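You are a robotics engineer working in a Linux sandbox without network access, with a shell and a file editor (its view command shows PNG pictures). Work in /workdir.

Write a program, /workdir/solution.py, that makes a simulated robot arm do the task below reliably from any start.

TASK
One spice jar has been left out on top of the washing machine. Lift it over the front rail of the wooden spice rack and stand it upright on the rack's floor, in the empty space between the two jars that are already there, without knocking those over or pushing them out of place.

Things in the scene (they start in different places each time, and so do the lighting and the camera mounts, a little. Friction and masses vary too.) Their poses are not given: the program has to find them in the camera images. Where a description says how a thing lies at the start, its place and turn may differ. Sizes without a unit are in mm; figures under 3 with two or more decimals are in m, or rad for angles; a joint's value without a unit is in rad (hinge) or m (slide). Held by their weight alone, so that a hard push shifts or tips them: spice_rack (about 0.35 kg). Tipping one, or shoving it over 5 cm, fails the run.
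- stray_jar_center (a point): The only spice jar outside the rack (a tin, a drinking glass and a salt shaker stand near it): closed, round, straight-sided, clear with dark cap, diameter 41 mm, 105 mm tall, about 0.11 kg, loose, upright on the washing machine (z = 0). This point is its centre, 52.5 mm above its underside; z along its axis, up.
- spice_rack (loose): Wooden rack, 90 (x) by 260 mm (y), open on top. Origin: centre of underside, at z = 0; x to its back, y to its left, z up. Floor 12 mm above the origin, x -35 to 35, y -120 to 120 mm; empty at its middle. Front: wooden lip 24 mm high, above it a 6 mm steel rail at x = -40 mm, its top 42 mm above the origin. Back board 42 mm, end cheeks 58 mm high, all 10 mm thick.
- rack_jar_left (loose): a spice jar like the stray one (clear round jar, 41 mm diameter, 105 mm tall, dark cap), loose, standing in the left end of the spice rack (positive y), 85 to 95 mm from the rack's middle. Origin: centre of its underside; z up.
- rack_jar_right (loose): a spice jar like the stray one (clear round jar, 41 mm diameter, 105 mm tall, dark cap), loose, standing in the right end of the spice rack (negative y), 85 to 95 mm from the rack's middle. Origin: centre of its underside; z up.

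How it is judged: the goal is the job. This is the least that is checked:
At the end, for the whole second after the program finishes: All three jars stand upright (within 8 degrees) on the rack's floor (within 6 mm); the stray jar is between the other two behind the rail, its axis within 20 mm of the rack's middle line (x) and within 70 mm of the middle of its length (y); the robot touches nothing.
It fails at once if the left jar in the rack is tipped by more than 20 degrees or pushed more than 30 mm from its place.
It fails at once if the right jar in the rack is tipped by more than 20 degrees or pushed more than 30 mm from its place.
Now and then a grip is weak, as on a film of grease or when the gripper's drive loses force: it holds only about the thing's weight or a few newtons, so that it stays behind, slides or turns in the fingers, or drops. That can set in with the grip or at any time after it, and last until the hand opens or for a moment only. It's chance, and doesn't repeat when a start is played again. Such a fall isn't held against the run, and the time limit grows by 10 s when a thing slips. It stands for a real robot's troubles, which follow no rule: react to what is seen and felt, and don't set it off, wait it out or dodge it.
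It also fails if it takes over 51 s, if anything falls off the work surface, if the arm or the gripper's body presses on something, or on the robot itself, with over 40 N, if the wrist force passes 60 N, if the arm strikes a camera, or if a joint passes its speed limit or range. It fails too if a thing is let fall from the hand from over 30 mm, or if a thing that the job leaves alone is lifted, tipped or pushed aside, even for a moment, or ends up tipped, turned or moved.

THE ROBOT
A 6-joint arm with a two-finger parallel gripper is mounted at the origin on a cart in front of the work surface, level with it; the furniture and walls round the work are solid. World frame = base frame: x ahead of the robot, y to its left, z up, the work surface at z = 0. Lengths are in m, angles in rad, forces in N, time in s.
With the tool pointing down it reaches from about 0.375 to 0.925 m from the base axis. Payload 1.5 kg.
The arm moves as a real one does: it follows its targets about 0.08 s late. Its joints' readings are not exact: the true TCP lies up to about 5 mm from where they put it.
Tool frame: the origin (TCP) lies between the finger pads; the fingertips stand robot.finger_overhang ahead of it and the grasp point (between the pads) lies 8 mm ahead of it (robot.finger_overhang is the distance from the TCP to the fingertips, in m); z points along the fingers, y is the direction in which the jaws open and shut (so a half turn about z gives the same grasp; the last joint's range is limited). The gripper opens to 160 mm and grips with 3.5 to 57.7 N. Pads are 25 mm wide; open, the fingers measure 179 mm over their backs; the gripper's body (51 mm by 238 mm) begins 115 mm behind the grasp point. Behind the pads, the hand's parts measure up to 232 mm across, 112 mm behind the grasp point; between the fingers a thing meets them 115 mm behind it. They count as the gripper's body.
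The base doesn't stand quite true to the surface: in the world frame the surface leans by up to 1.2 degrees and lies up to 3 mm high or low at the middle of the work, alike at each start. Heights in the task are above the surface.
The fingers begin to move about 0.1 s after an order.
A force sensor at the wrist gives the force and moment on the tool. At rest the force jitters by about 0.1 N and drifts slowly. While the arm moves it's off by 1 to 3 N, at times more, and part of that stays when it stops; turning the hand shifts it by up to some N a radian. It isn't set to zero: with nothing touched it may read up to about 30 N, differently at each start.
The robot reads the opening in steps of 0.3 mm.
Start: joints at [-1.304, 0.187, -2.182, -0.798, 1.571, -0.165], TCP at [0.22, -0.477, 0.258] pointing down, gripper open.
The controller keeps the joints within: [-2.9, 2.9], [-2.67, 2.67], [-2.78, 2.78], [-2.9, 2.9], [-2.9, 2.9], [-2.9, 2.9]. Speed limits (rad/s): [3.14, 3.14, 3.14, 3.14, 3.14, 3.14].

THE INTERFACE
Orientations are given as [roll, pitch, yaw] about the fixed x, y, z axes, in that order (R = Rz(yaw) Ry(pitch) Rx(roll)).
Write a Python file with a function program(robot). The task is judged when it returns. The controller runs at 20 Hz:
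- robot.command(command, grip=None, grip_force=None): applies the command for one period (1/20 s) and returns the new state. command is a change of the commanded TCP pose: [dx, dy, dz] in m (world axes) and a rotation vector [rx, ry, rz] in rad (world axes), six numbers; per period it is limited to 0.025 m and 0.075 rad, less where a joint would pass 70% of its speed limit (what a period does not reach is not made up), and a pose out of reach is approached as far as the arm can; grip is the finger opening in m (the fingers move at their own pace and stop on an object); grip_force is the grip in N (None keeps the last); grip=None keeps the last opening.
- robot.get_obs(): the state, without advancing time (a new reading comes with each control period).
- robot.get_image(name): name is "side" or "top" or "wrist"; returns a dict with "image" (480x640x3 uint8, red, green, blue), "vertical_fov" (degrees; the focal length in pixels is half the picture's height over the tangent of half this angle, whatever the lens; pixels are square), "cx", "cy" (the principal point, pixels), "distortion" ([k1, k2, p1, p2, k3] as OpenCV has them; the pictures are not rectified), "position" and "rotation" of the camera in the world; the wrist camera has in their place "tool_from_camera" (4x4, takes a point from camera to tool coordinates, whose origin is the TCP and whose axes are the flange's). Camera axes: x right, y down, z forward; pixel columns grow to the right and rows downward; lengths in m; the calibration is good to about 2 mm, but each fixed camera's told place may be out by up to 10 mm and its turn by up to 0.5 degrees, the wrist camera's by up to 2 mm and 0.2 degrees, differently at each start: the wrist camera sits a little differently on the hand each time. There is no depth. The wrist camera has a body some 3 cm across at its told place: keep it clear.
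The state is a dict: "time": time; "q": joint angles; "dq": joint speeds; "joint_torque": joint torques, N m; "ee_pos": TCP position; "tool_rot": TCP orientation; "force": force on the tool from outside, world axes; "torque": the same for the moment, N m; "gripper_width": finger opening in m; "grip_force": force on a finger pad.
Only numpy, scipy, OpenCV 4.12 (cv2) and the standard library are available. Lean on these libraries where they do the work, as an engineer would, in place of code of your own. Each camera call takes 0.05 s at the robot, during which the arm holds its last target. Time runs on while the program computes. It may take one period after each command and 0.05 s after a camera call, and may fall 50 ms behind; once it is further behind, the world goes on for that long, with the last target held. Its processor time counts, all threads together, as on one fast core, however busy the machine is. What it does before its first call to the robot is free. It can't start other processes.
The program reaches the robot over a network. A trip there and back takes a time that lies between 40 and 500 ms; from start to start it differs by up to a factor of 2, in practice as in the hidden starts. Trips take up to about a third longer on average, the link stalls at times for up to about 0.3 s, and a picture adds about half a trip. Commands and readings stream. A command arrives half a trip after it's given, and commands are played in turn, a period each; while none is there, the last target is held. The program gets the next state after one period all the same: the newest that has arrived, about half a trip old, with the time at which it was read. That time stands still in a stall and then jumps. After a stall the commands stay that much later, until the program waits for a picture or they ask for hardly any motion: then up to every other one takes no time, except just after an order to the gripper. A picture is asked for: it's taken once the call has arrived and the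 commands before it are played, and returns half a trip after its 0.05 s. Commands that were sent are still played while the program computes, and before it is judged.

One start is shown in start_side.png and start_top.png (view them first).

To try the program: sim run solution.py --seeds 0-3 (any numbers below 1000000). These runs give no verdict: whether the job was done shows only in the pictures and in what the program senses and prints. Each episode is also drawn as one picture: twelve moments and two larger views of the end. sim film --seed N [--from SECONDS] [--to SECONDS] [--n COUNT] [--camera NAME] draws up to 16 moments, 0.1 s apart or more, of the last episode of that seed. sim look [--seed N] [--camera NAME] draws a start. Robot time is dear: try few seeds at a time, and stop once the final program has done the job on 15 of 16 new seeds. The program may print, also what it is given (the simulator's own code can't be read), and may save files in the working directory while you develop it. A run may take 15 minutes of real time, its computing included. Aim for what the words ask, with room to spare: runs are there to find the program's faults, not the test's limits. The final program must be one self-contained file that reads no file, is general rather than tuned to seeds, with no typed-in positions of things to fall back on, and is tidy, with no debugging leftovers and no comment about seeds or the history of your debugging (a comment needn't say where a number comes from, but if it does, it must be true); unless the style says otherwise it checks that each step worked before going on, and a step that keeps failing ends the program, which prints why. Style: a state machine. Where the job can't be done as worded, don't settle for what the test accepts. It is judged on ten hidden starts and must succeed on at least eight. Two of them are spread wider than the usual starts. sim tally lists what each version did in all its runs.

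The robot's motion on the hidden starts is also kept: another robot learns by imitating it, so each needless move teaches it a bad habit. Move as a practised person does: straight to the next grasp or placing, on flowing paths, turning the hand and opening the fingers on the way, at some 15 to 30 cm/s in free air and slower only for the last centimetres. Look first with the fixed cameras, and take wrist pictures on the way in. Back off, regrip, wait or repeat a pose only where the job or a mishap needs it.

View /workdir/start_side.png

View /workdir/start_top.png

```bash
cd /workdir; ls -la; sim --help; sim run --help; sim look --help; sim film --help; nproc; python3 -V
```

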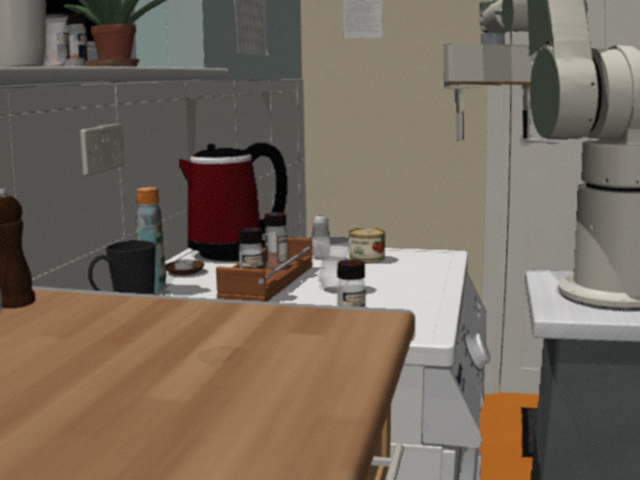

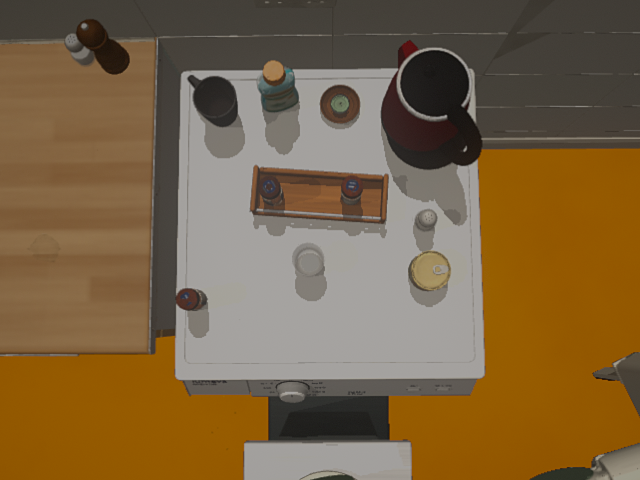

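```text
total 752
drwxr-xr-x  3 agent agent   4096 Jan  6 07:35 .
drwxr-xr-x 23 root  root    4096 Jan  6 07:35 ..
drwxr-xr-x  2 agent agent   4096 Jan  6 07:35 pics
-rw-r--r--  1 agent agent 466099 Jan  1  1970 start_side.png
-rw-r--r--  1 agent agent 290072 Jan  1  1970 start_top.png
usage: sim [-h] {run,look,film,tally} ...

positional arguments:
  {run,look,film,tally}

options:
  -h, --help            show this help message and exit
usage: sim run [-h] [--seeds SEEDS] [--film] program

positional arguments:
  program

options:
  -h, --help     show this help message and exit
  --seeds SEEDS
  --film
usage: sim look [-h] [--seed SEED] [--camera CAMERA]

options:
  -h, --help       show this help message and exit
  --seed SEED
  --camera CAMERA
usage: sim film [-h] [--seed SEED] [--from START] [--to STOP] [--n N]
                [--camera CAMERA]

options:
  -h, --help       show this help message and exit
  --seed SEED
  --from START
  --to STOP
  --n N
  --camera CAMERA
4
Python 3.13.15
```

```bash
cd /workdir; mkdir -p d; cat > grab.py <<'E'
import numpy as np, cv2, pickle, time, os
def program(robot):
    o=robot.get_obs()
    out={'obs':o}
    for n in ('top','side','wrist'):
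        out[n]=robot.get_image(n)
        print(n,{k:v for k,v in out[n].items() if k!='image'}, robot.get_obs()['time'])
    print(o, robot.finger_overhang, [a for a in dir(robot) if a[0]!='_'])
    k=len(os.listdir('/workdir/d'))
    pickle.dump(out,open(f'/workdir/d/{k:03d}.pkl','wb'))
E
sim run grab.py --seeds 0; ls -R d pics; sim look --seed 1 --camera top
```

```text
seed 0: ran (2.61 s)
  peaks (forces smoothed over 0.04 s; joint_speed as a share of its limit): {'wrist_N': 0.03, 'joint_speed': 0.0}
  printed:
    top {'vertical_fov': 37.314336621422314, 'cx': 320.5127376209914, 'cy': 224.75661344495006, 'distortion': array([-0.03777252,  0.        ,  0.        ,  0.        ,  0.        ]), 'position': array([0.42880797, 0.02467031, 1.37130507]), 'rotation': array([-3.04802394e+00, -2.49850657e-03, -1.57095166e+00])} 0.2667
    side {'vertical_fov': 36.41542547150105, 'cx': 310.07202601292676, 'cy': 239.5188522574764, 'distortion': array([-0.23913815,  0.        ,  0.        ,  0.        ,  0.        ]), 'position': array([0.21681503, 1.25392347, 0.36489643]), 'rotation': array([-1.80528609e+00, -1.64273655e-03, -2.89584869e+00])} 0.7167
    wrist {'vertical_fov': 51.586198684219596, 'cx': 316.2599045652689, 'cy': 226.06638828791242, 'distortion': array([-0.02302829,  0.        ,  0.        ,  0.        ,  0.        ]), 'tool_from_camera': array([[-1.14423674e-03, -9.66201338e-01, -2.57786083e-01,
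             8.20952263e-02],
           [ 9.99999339e-01, -1.07601657e-03, -4.05713651e-04,
            -3.31926016e-03],
           [ 1.14618975e-04, -2.57786377e-01,  9.66201931e-01,
            -1.81032100e-01],
           [ 0.00000000e+00,  0.00000000e+00,  0.00000000e+00,
             1.00000000e+00]])} 1.175
    {'time': 0.0, 'q': array([-1.30431617,  0.19251335, -2.18156376, -0.79190783,  1.57074419,
           -0.16521886]), 'dq': array([ 0.00030819, -0.00023765, -0.00026034, -0.0007604 , -0.0008987 ,
           -0.00018383]), 'joint_torque': array([ 3.35988151e-01, -3.20339127e+01,  2.15314644e+01, -4.96982836e+00,
            1.91657799e-02,  4.36648506e-03]), 'ee_pos': array([ 0.21911562, -0.47492302,  0.25344497]), 'tool_rot': array([-3.13977351,  0.01122665, -1.13908681]), 'force': array([  3.40219515,   6.26456371, -10.47563614]), 'torque': array([ 0.1953245 , -0.01840537,  0.05298289]), 'grip_force': 0.0, 'gripper_width': 0.159984} 0.019 ['Unreachable', 'command', 'finger_overhang', 'get_image', 'get_obs']
1 run
d:
000.pkl

pics:
picture: /workdir/pics/look_1.png
```

```bash
cd /workdir; sed -i '/print(/d' grab.py; sim run grab.py --seeds 1-15 | grep -v peaks; python3 -c "
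import pickle,glob,cv2,numpy as np
D=[pickle.load(open(f,'rb')) for f in sorted(glob.glob('d/*.pkl'))]
for n in ('top','side'):
  for j in (0,1):
    ims=[d[n]['image'][:,:,::-1] for d in D[j*8:j*8+8]]
    ims+= [ims[0]*0]
    cv2.imwrite(f'm_{n}{j}.png',np.vstack([np.hstack(ims[i*3:i*3+3]) for i in range(3)]))
for d in D: print(d['top']['position'].round(3),d['top']['rotation'].round(3),round(d['top']['vertical_fov'],1),d['side']['position'].round(3),d['side']['rotation'].round(3),d['wrist']['tool_from_camera'][:3,3].round(4))
"; ls d pics
```

```text
seed 1: ran (2.18 s)
seed 2: ran (2.45 s)
seed 3: ran (2.22 s)
seed 4: ran (2.6 s)
seed 5: ran (2.42 s)
seed 6: ran (2.73 s)
seed 7: ran (2.28 s)
seed 8: ran (2.49 s)
seed 9: ran (2.25 s)
seed 10: ran (2.57 s)
seed 11: ran (2.51 s)
seed 12: ran (2.58 s)
seed 13: ran (2.56 s)
seed 14: ran (2.18 s)
seed 15: ran (2.54 s)
15 run
[0.429 0.025 1.371] [-3.048e+00 -2.000e-03 -1.571e+00] 37.3 [0.217 1.254 0.365] [-1.805e+00 -2.000e-03 -2.896e+00] [ 0.0821 -0.0033 -0.181 ]
[0.424 0.015 1.364] [-3.072 -0.004 -1.59 ] 37.3 [0.235 1.259 0.388] [-1.825 -0.007 -2.915] [ 0.0821 -0.0033 -0.181 ]
[0.428 0.006 1.391] [-3.065  0.    -1.583] 37.3 [0.217 1.255 0.382] [-1.817 -0.041 -2.875] [ 0.0821 -0.0033 -0.181 ]
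[0.414 0.006 1.397] [-3.049  0.006 -1.601] 37.3 [0.241 1.256 0.384] [-1.816  0.014 -2.894] [ 0.0821 -0.0033 -0.181 ]
[0.426 0.013 1.359] [-3.046 -0.006 -1.606] 37.3 [0.224 1.258 0.389] [-1.813 -0.041 -2.878] [ 0.0821 -0.0033 -0.181 ]
[0.403 0.013 1.39 ] [-3.039e+00 -3.000e-03 -1.593e+00] 37.3 [0.243 1.248 0.376] [-1.821  0.009 -2.912] [ 0.0821 -0.0033 -0.181 ]
[ 0.409 -0.005  1.394] [-3.053 -0.    -1.545] 37.3 [0.218 1.253 0.392] [-1.828 -0.01  -2.89 ] [ 0.0821 -0.0033 -0.181 ]
[0.424 0.022 1.361] [-3.062 -0.027 -1.584] 37.3 [0.218 1.237 0.362] [-1.798 -0.035 -2.879] [ 0.0821 -0.0033 -0.181 ]
[0.401 0.017 1.386] [-3.035 -0.013 -1.601] 37.3 [0.244 1.26  0.384] [-1.819e+00  1.000e-03 -2.903e+00] [ 0.0821 -0.0033 -0.181 ]
[0.401 0.011 1.364] [-3.031e+00 -1.000e-03 -1.560e+00] 37.3 [0.224 1.251 0.374] [-1.8   -0.028 -2.875] [ 0.0821 -0.0033 -0.181 ]
[0.416 0.006 1.395] [-3.054 -0.01  -1.601] 37.3 [0.231 1.278 0.367] [-1.804 -0.044 -2.896] [ 0.0821 -0.0033 -0.181 ]
[0.403 0.01  1.39 ] [-3.035  0.011 -1.562] 37.3 [0.235 1.235 0.37 ] [-1.827 -0.034 -2.873] [ 0.0821 -0.0033 -0.181 ]
[0.405 0.005 1.394] [-3.042e+00 -2.000e-03 -1.548e+00] 37.3 [0.239 1.245 0.388] [-1.81  -0.018 -2.884] [ 0.0821 -0.0033 -0.181 ]
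[0.401 0.012 1.364] [-3.028  0.006 -1.59 ] 37.3 [0.249 1.268 0.369] [-1.801 -0.041 -2.894] [ 0.0821 -0.0033 -0.181 ]
[ 0.426 -0.     1.374] [-3.063  0.016 -1.591] 37.3 [0.244 1.236 0.373] [-1.802 -0.003 -2.894] [ 0.0821 -0.0033 -0.181 ]
[ 0.408 -0.004  1.364] [-3.044  0.017 -1.576] 37.3 [0.249 1.239 0.383] [-1.811  0.008 -2.907] [ 0.0821 -0.0033 -0.181 ]
d:
000.pkl
001.pkl
002.pkl
003.pkl
004.pkl
005.pkl
006.pkl
007.pkl
008.pkl
009.pkl
010.pkl
011.pkl
012.pkl
013.pkl
014.pkl
015.pkl

pics:
look_1.png
```

View /workdir/m_top0.png

View /workdir/m_top1.png

View /workdir/m_side0.png

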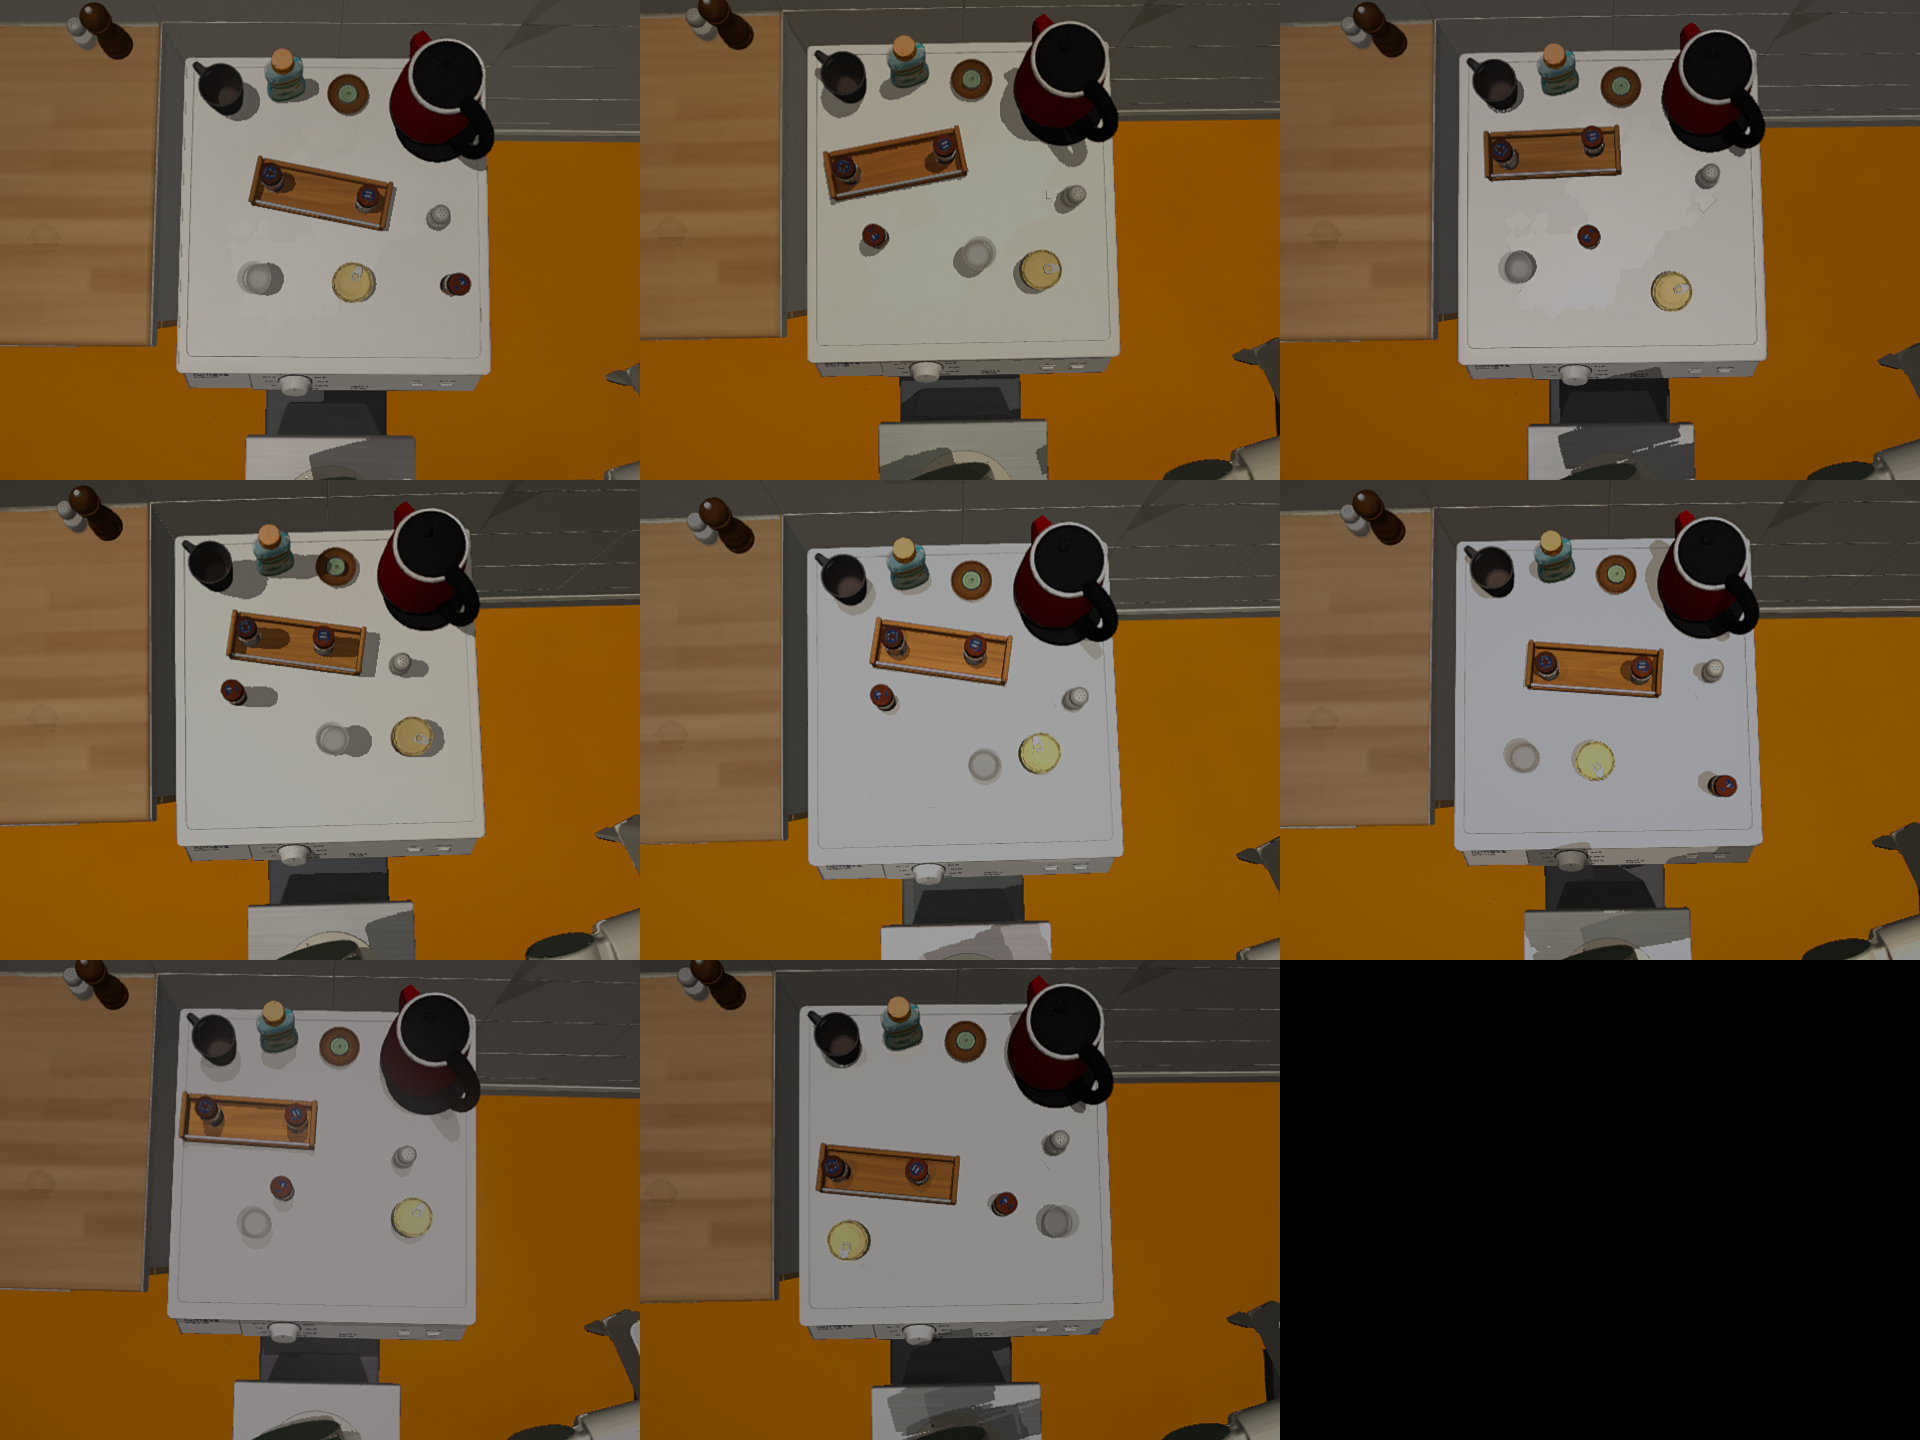

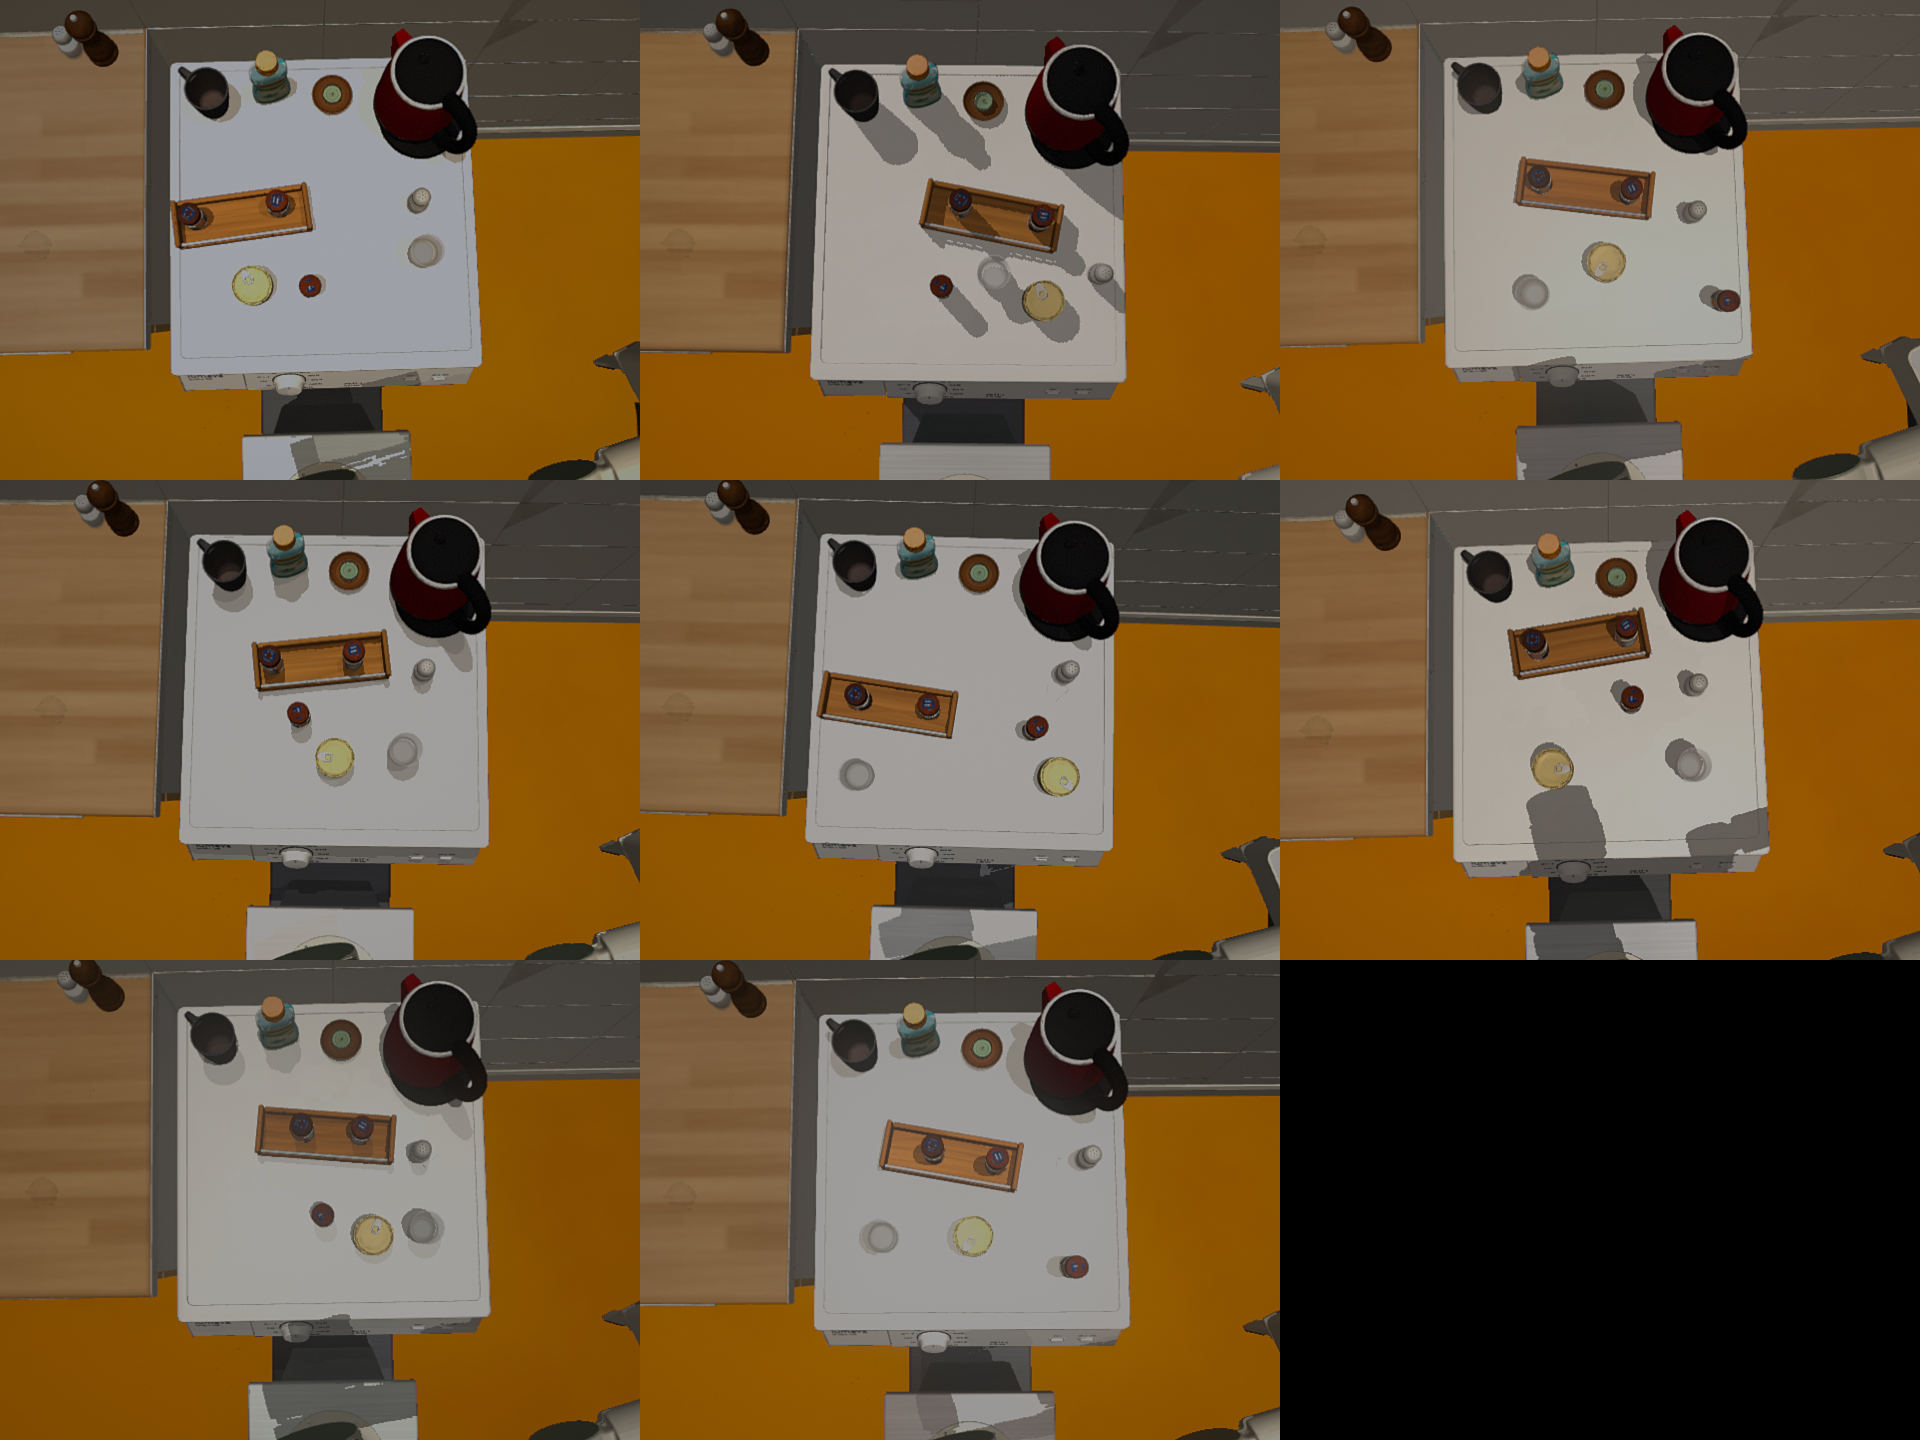

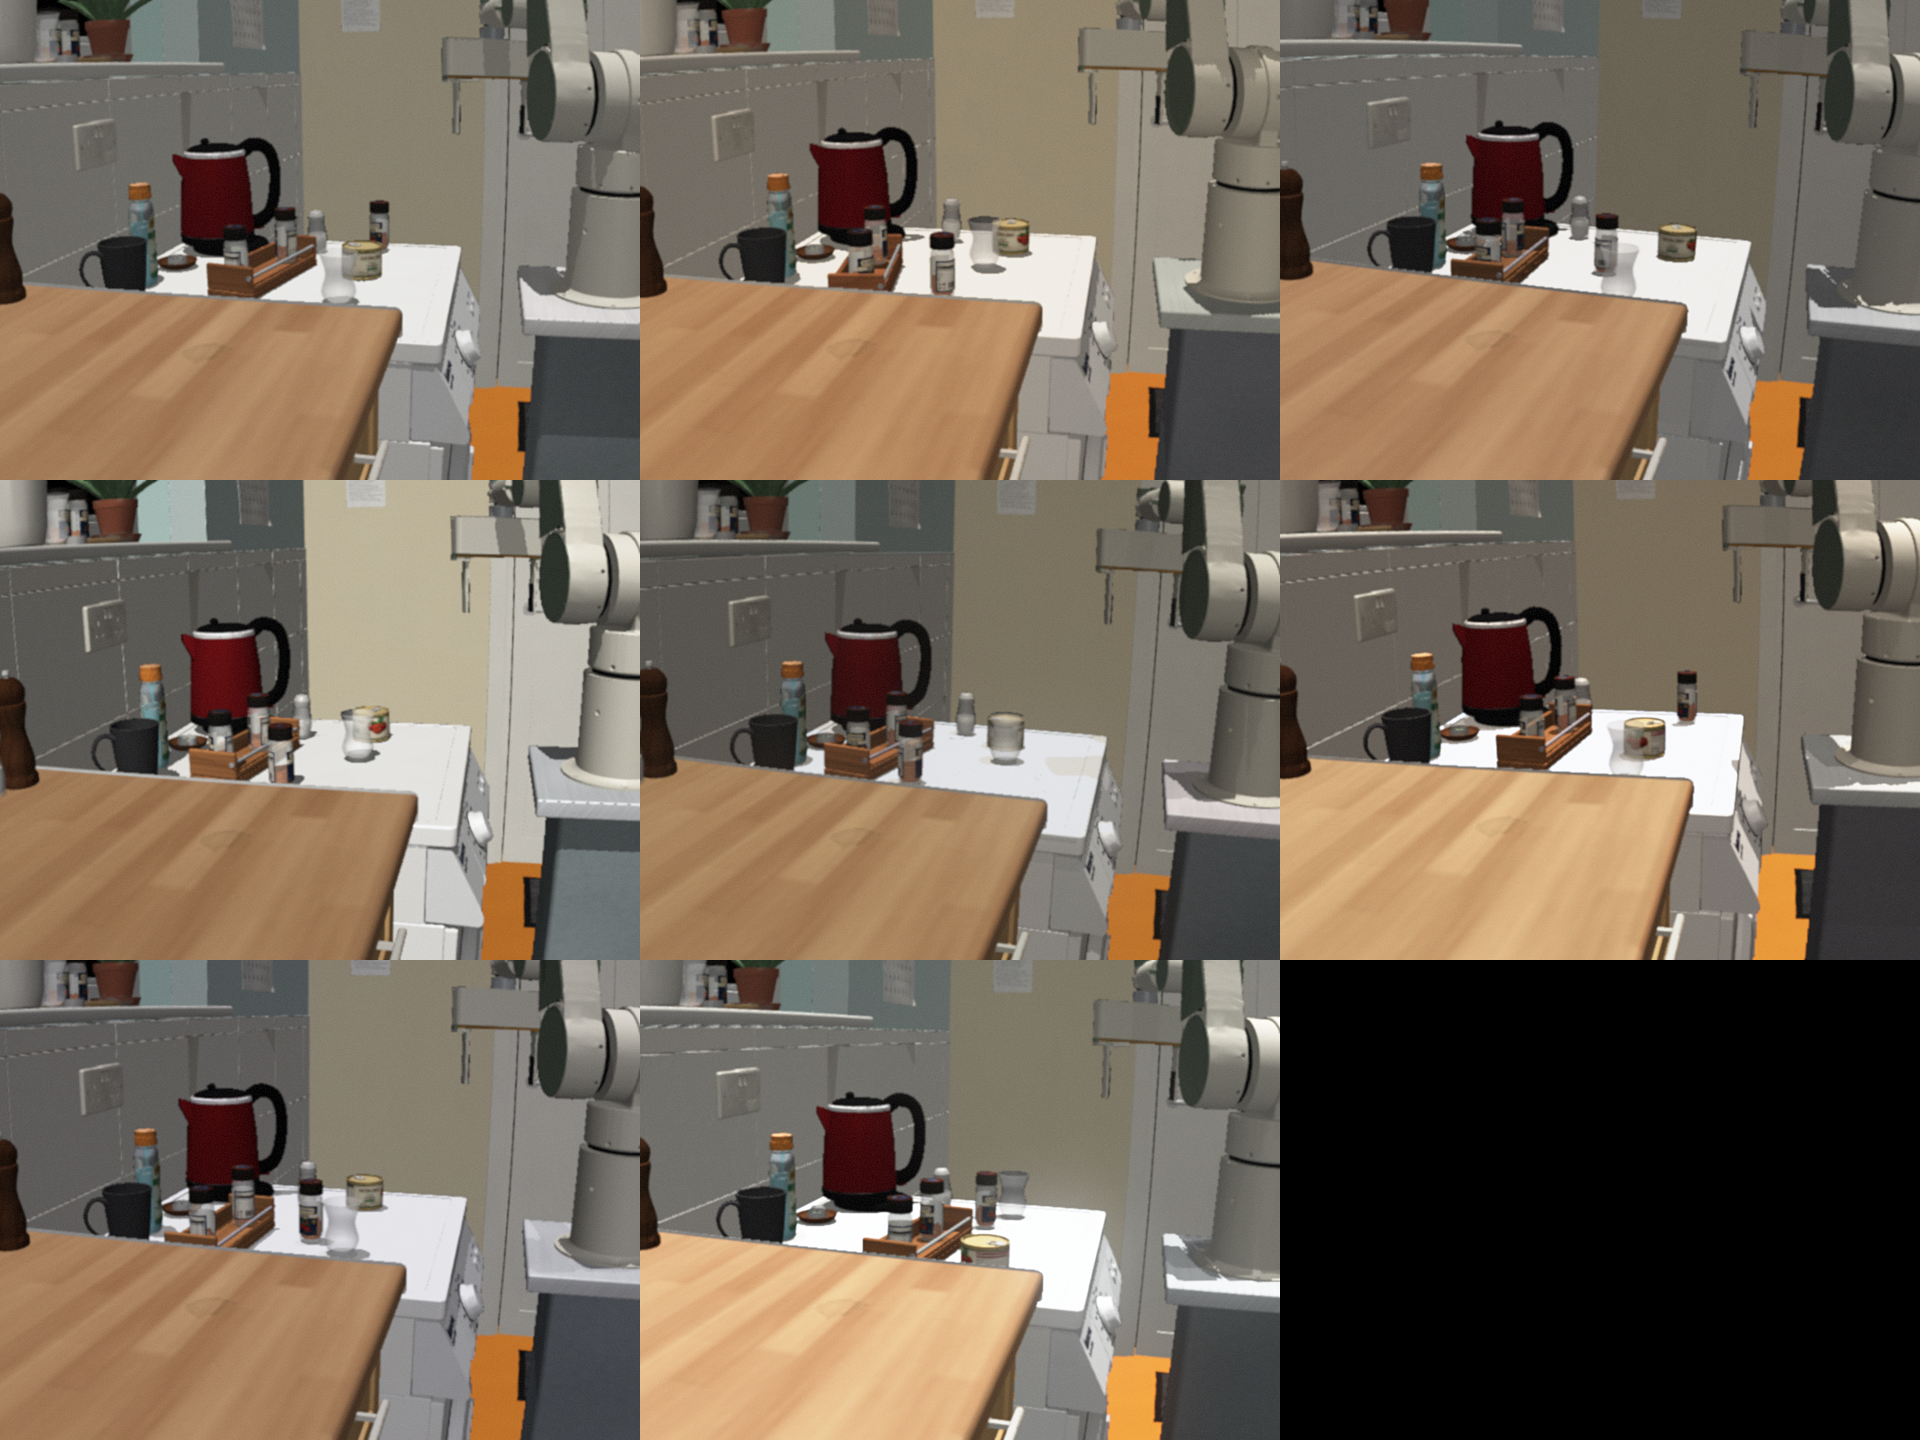

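```bash
cd /workdir; cat > lib.py <<'E'
import pickle,glob,cv2,numpy as np
from scipy.spatial.transform import Rotation as Ro
D=[pickle.load(open(f,'rb')) for f in sorted(glob.glob('d/*.pkl'))]
def cam(s):
    f=240/np.tan(np.radians(s['vertical_fov'])/2)
    return np.array([[f,0,s['cx']],[0,f,s['cy']],[0,0,1]]),np.array(s['distortion']),Ro.from_euler('xyz',s['rotation']).as_matrix(),s['position']
def proj(s,P):
    K,d,R,p=cam(s); return cv2.projectPoints(((P-p)@R).reshape(-1,1,3),np.zeros(3),np.zeros(3),K,d)[0].reshape(-1,2)
def ortho(s,z,x0=.25,x1=.9,y0=-.33,y1=.33,r=.001):
    X,Y=np.meshgrid(np.arange(x1,x0,-r),np.arange(y1,y0,-r),indexing='ij')
    uv=proj(s,np.stack([X,Y,X*0+z],-1).reshape(-1,3)).reshape(*X.shape,2).astype('f4')
    return cv2.remap(s['image'],uv[...,0],uv[...,1],cv2.INTER_CUBIC)
E
python3 -c "
from lib import *
ims=[np.clip(ortho(D[i]['top'],.105)[:,:,::-1]*1.4,0,255) for i in (0,6,9,11,14,15)]
cv2.imwrite('a.png',np.vstack([np.hstack(ims[:3]),np.hstack(ims[3:])]))
cv2.imwrite('b.png',np.hstack([cv2.resize(D[1]['side']['image'][100:340,80:400,::-1],None,fx=3,fy=3,interpolation=cv2.INTER_CUBIC),cv2.resize(D[1]['wrist']['image'][:,:,::-1],None,fx=1.5,fy=1.5)]))
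"
```

View /workdir/a.png

View /workdir/b.png

```text
[ WARN:0@1.188] global loadsave.cpp:1063 imwrite_ Unsupported depth image for selected encoder is fallbacked to CV_8U.
```

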